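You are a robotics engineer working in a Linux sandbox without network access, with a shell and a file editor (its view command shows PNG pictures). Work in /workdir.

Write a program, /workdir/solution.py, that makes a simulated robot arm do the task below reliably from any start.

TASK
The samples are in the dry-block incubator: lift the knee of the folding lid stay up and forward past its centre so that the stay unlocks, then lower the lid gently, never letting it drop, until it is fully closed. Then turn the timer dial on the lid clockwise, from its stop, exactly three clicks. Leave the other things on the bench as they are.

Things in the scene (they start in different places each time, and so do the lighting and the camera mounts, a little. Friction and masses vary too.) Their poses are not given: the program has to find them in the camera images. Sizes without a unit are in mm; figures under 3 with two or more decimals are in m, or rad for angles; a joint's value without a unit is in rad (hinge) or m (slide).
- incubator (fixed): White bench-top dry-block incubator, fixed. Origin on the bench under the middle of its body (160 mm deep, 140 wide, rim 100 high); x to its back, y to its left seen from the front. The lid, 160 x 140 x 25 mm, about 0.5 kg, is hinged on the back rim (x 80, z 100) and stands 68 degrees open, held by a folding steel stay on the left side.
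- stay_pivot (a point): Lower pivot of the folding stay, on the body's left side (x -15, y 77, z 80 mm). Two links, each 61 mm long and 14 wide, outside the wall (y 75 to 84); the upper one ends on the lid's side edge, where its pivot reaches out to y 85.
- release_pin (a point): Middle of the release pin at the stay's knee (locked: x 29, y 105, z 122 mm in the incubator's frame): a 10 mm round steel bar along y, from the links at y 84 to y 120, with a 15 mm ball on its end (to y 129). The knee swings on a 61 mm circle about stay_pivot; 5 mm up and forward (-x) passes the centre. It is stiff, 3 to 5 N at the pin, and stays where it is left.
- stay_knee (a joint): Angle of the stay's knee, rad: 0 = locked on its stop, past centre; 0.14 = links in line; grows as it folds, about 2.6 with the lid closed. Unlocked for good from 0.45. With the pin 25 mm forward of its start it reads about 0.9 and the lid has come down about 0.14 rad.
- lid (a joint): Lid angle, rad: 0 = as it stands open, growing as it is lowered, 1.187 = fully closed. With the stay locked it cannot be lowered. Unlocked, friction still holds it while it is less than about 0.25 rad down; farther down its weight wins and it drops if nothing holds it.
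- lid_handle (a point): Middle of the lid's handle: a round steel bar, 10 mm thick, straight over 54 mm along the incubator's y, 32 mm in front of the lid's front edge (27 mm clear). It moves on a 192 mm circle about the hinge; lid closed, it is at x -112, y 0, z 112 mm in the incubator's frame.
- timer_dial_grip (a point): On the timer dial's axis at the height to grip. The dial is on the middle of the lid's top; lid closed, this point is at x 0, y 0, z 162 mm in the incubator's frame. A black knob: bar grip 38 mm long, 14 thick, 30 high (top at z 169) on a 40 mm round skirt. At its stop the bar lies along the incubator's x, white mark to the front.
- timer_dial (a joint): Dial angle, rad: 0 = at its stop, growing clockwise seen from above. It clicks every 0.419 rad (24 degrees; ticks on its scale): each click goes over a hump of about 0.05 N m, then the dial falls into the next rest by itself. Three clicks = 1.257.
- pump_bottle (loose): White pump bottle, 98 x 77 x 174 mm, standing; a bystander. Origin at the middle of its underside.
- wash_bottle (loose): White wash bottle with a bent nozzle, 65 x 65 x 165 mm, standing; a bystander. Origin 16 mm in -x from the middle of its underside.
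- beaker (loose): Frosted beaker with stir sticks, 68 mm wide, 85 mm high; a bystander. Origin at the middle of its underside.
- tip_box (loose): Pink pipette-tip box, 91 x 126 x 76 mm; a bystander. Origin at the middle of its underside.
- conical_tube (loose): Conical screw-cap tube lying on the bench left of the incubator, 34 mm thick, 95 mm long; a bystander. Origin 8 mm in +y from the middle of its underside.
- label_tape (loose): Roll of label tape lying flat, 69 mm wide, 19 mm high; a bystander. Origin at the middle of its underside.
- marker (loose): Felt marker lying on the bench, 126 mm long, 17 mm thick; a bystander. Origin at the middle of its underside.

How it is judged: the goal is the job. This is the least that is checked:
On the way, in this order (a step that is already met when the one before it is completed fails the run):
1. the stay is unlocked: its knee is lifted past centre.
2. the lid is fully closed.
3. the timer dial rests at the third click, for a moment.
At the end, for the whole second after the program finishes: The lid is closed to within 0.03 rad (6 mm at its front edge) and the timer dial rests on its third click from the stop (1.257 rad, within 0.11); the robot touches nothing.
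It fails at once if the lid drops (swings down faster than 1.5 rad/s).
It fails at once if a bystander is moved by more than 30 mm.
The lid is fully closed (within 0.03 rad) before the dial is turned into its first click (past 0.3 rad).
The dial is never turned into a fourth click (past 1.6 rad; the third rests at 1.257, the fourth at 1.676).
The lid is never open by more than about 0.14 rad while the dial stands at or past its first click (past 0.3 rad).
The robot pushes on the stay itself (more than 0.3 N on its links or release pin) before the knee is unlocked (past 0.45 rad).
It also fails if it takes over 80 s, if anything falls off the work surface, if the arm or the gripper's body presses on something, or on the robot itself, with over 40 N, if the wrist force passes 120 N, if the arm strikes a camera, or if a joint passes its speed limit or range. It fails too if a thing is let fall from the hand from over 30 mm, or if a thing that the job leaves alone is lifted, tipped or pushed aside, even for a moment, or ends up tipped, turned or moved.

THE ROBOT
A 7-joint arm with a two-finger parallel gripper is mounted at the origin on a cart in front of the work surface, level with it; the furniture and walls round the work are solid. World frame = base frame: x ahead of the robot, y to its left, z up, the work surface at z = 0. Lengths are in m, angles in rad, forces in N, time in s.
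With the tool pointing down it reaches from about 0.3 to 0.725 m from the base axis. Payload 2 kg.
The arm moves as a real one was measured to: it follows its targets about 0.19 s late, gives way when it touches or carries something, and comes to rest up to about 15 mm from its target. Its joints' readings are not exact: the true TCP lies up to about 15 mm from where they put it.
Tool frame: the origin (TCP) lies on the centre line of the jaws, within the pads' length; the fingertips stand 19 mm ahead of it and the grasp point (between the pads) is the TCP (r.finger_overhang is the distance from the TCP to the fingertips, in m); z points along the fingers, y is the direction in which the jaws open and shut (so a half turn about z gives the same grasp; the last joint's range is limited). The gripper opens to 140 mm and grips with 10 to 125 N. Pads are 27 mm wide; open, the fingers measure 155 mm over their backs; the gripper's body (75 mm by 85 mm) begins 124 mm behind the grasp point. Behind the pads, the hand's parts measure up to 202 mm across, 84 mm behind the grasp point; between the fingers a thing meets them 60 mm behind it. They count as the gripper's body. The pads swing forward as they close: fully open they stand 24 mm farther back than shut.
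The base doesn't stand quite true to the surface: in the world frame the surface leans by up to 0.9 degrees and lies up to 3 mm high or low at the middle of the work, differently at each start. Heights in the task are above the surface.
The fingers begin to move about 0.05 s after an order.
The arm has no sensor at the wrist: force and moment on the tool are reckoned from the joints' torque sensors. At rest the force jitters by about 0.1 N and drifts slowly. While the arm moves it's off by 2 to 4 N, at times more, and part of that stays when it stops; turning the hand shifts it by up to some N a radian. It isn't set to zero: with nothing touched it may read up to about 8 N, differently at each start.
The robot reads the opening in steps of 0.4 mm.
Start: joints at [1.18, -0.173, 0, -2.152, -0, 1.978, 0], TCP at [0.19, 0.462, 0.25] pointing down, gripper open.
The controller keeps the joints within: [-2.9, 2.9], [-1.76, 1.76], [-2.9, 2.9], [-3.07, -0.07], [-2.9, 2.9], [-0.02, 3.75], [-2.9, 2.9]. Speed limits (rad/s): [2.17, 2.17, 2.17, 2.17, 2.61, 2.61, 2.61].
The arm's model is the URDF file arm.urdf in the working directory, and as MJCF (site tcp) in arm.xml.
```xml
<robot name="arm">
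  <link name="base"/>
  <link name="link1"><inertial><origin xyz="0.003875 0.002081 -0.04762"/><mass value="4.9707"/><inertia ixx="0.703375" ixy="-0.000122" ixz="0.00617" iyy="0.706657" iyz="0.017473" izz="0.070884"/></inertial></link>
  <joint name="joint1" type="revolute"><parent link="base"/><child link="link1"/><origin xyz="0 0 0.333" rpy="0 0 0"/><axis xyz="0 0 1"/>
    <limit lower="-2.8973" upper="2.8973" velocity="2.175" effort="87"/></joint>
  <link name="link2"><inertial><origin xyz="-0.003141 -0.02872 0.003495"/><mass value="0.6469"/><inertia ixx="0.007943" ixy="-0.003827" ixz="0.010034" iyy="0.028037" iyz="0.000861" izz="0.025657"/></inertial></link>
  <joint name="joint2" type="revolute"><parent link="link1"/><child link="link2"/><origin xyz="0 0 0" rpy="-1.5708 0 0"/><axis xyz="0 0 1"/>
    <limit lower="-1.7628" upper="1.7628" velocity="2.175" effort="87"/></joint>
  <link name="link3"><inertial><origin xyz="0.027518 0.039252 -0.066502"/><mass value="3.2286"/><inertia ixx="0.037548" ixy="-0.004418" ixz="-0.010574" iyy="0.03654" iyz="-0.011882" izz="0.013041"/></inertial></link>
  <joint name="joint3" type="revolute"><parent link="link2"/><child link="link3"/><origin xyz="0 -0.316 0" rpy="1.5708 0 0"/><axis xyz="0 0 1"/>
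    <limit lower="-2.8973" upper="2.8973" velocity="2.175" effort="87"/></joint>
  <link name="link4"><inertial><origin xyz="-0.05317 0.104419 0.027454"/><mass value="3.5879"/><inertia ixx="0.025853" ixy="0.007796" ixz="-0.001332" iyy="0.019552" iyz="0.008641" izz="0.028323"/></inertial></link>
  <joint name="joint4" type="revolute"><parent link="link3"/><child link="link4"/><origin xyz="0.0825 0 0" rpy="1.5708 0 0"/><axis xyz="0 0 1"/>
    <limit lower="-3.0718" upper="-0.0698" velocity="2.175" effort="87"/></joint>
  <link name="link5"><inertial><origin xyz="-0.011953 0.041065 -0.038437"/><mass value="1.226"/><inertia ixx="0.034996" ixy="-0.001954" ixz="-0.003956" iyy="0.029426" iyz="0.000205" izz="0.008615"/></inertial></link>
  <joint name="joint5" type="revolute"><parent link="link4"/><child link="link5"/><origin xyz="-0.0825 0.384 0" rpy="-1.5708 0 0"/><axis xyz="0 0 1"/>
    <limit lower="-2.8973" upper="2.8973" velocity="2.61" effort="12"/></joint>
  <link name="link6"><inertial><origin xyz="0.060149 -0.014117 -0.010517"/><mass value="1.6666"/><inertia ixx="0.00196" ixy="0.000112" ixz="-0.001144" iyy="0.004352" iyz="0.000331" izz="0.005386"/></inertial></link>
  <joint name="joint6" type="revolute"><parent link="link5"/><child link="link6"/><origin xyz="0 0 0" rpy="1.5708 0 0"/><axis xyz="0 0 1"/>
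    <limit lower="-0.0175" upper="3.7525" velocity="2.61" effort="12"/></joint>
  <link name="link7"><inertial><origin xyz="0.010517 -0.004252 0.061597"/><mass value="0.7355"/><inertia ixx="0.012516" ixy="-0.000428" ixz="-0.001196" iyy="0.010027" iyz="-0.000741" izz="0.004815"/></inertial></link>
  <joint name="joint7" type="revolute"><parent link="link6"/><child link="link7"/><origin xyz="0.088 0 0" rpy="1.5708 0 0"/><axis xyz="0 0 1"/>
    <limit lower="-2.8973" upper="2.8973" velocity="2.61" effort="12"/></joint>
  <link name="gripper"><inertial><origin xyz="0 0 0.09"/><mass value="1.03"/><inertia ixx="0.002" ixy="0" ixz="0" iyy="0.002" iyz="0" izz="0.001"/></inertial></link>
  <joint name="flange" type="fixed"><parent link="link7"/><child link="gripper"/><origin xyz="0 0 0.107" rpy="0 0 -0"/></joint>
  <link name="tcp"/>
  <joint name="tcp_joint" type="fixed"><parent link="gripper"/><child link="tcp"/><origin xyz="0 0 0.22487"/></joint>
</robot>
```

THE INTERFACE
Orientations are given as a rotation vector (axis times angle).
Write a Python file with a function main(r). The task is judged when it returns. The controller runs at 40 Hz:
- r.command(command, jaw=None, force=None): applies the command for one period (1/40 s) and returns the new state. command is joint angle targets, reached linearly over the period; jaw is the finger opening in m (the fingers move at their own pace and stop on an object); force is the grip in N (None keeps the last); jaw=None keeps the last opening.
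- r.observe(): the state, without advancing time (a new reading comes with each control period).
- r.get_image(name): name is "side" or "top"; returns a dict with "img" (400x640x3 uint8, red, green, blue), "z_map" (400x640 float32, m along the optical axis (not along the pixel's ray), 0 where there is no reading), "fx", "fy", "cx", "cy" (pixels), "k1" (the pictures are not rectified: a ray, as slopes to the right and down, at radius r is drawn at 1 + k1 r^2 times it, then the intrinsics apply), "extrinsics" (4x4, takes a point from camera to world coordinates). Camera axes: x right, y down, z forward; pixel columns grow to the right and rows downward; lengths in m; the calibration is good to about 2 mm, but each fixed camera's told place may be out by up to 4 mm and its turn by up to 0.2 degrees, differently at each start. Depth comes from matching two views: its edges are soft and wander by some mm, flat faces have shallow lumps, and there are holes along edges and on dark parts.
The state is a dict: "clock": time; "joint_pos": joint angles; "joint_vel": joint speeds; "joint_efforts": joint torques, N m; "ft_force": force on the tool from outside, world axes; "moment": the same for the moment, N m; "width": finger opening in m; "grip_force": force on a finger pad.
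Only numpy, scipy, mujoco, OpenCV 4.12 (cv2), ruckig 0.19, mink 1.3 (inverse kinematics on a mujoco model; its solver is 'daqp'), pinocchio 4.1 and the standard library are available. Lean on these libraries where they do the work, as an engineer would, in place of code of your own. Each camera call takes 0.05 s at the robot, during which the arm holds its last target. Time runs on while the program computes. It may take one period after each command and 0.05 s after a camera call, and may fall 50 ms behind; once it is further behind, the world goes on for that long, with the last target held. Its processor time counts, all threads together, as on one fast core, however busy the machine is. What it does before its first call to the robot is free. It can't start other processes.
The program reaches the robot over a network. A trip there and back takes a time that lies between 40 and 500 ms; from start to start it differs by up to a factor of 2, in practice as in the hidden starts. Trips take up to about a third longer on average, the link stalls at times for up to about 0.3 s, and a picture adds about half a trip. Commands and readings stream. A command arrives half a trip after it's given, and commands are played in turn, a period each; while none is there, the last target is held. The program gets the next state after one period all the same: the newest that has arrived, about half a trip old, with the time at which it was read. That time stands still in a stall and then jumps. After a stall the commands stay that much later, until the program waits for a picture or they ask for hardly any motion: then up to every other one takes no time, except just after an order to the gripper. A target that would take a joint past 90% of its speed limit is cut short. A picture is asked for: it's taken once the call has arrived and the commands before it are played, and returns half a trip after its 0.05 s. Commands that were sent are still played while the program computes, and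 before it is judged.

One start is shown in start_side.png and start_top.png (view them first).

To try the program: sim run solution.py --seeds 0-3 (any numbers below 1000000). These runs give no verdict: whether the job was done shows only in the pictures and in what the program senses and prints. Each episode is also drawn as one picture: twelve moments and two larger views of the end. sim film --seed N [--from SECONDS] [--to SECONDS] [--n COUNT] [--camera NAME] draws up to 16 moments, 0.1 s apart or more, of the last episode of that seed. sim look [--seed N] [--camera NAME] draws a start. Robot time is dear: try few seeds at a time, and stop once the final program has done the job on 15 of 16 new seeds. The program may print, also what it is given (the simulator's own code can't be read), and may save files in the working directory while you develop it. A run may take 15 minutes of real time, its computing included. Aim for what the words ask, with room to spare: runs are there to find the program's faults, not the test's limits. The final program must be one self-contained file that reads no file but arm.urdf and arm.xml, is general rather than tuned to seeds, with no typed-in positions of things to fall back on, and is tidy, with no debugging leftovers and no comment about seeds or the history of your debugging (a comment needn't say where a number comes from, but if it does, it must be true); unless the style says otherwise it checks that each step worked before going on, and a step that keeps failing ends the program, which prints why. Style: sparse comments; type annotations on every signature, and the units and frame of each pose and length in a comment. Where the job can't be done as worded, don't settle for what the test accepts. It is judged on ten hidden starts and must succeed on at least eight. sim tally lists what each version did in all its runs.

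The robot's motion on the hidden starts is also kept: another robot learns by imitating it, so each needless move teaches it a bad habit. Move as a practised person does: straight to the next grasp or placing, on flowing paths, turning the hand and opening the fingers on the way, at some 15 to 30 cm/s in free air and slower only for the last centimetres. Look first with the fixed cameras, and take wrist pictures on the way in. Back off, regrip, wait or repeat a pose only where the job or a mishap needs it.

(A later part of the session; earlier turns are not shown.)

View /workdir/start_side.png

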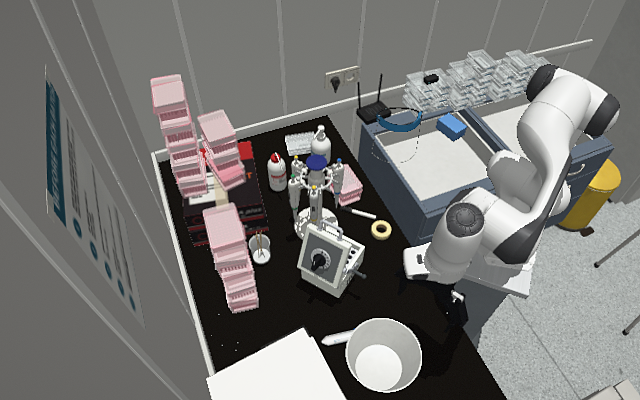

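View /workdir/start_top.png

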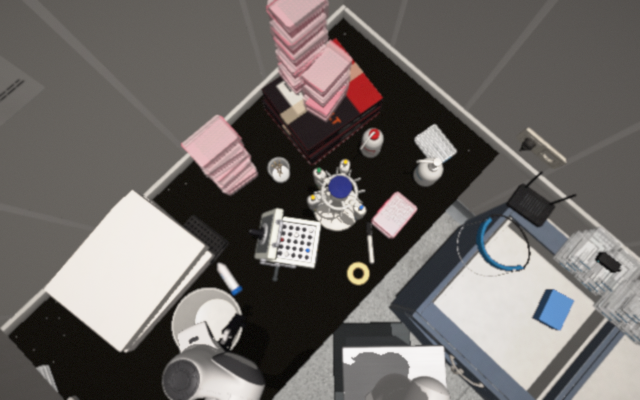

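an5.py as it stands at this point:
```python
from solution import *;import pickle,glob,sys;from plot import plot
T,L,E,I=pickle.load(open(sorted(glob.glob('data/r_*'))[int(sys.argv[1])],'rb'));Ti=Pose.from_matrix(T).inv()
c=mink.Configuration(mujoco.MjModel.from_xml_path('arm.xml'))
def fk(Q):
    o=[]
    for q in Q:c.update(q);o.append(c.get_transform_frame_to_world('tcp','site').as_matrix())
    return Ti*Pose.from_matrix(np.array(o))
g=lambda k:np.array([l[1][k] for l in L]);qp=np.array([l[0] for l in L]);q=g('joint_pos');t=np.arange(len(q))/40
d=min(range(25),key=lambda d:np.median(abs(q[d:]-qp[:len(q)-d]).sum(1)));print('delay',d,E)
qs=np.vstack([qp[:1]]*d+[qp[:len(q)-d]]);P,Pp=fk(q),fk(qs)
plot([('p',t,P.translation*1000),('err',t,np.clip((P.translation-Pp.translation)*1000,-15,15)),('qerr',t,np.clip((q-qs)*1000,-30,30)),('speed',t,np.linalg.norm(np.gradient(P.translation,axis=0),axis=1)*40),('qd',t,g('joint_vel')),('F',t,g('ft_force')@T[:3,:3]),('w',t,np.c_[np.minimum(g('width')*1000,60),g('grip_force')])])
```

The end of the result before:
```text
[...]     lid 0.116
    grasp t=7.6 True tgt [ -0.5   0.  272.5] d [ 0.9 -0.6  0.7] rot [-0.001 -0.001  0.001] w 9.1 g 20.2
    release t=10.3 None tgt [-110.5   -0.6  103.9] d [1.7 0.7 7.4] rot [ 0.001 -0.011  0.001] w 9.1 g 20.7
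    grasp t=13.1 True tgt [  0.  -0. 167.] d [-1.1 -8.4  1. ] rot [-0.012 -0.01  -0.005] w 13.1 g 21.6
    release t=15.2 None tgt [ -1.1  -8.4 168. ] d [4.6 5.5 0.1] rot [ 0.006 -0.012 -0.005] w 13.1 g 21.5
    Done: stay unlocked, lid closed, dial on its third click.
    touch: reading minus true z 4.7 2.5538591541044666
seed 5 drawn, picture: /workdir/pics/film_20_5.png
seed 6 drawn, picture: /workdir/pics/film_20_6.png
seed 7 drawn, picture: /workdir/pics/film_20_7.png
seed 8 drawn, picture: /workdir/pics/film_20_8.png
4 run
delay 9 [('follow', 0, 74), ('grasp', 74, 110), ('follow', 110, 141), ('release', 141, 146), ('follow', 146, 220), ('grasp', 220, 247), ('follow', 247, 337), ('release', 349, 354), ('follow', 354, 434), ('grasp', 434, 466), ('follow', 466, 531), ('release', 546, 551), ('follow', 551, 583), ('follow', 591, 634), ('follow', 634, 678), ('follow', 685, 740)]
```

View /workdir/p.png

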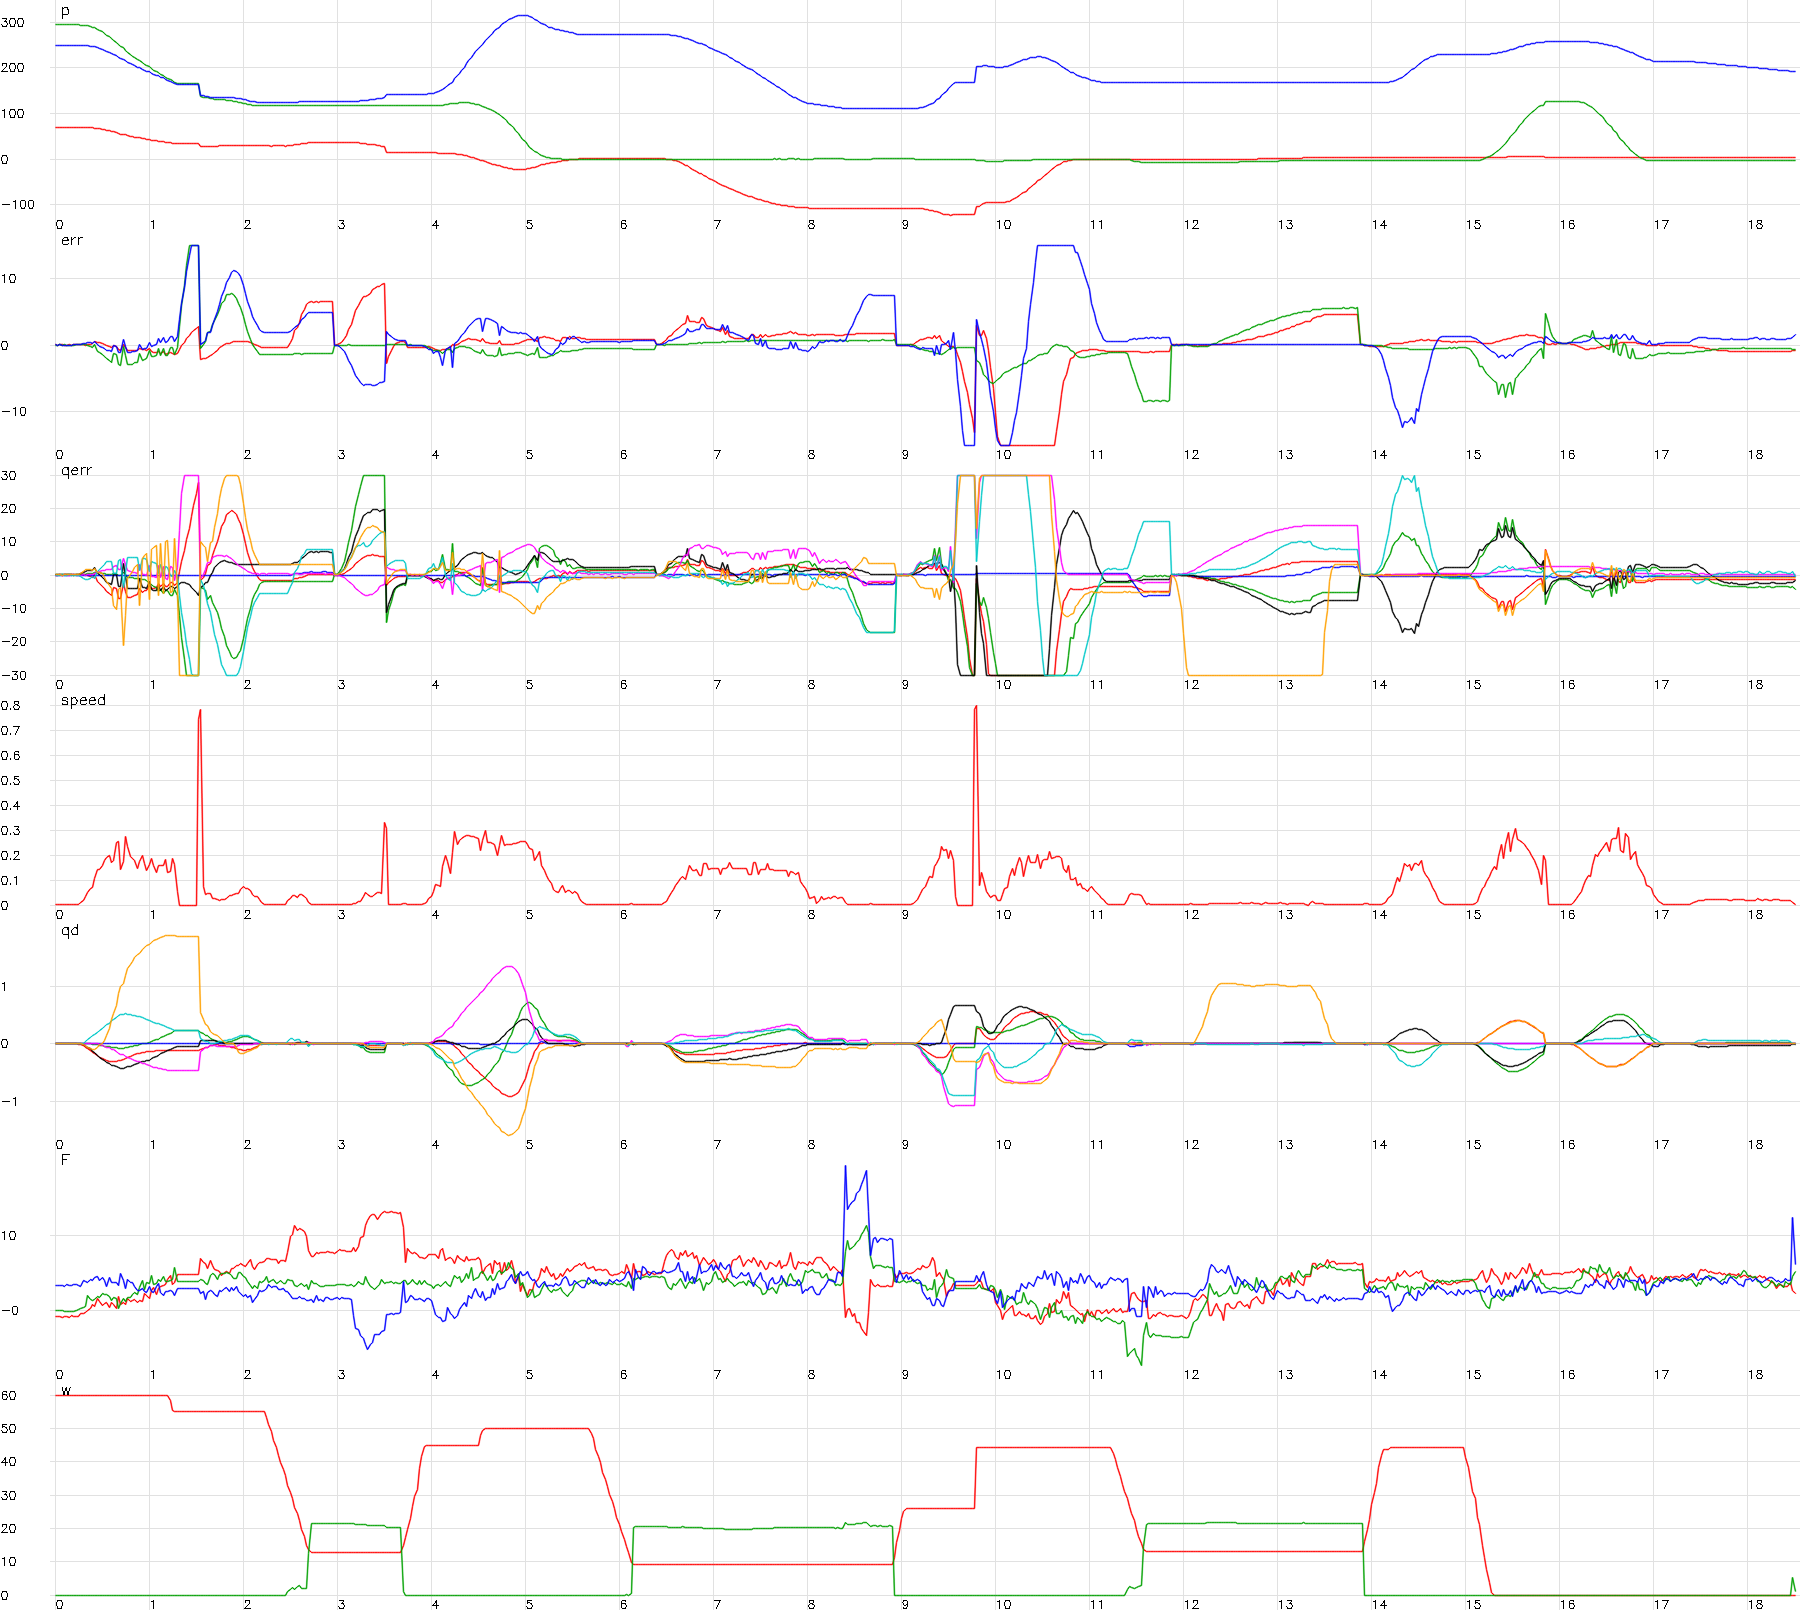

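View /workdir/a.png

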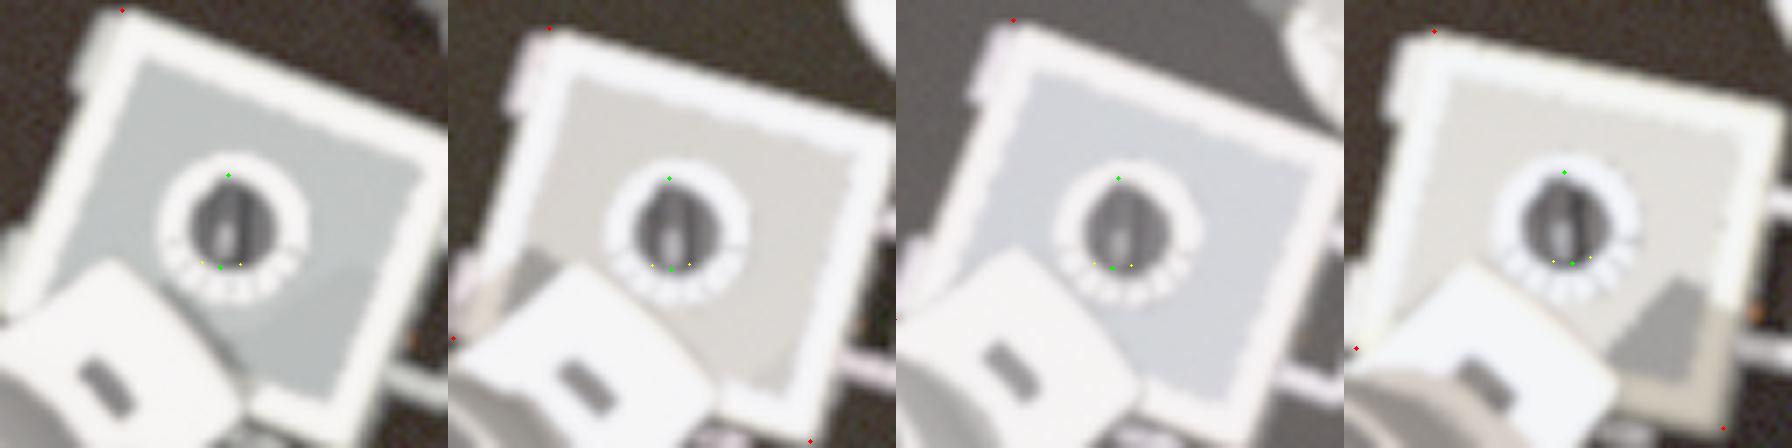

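```bash
cd /workdir; for i in -2 -3 -4; do python an5.py $i | tee o.txt; if [ $(grep -o follow o.txt | wc -l) -gt 10 ]; then cp p.png p6.png; fi; done
```

View /workdir/p6.png

```text
delay 11 [('follow', 0, 77), ('grasp', 77, 107), ('follow', 107, 138), ('release', 138, 143), ('follow', 143, 217), ('grasp', 217, 245), ('follow', 245, 342), ('follow', 355, 369), ('release', 395, 400), ('follow', 400, 480), ('grasp', 480, 509), ('follow', 509, 574), ('release', 588, 593), ('follow', 593, 625), ('follow', 637, 680), ('follow', 680, 724), ('follow', 739, 795)]
delay 9 [('follow', 0, 74), ('grasp', 74, 103), ('follow', 103, 134), ('release', 134, 139), ('follow', 139, 213), ('grasp', 213, 242), ('follow', 242, 338), ('release', 350, 355), ('follow', 355, 435), ('grasp', 435, 460), ('follow', 460, 525), ('release', 532, 537), ('follow', 537, 569), ('follow', 578, 621), ('follow', 621, 665), ('follow', 673, 731)]
delay 11 [('follow', 0, 77), ('grasp', 77, 106), ('follow', 106, 137), ('release', 137, 142), ('follow', 142, 216), ('grasp', 216, 245), ('follow', 245, 342), ('release', 355, 360), ('follow', 360, 440), ('grasp', 440, 476), ('follow', 476, 541), ('release', 559, 564), ('follow', 564, 596), ('follow', 605, 648), ('follow', 648, 692), ('follow', 701, 759)]
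```

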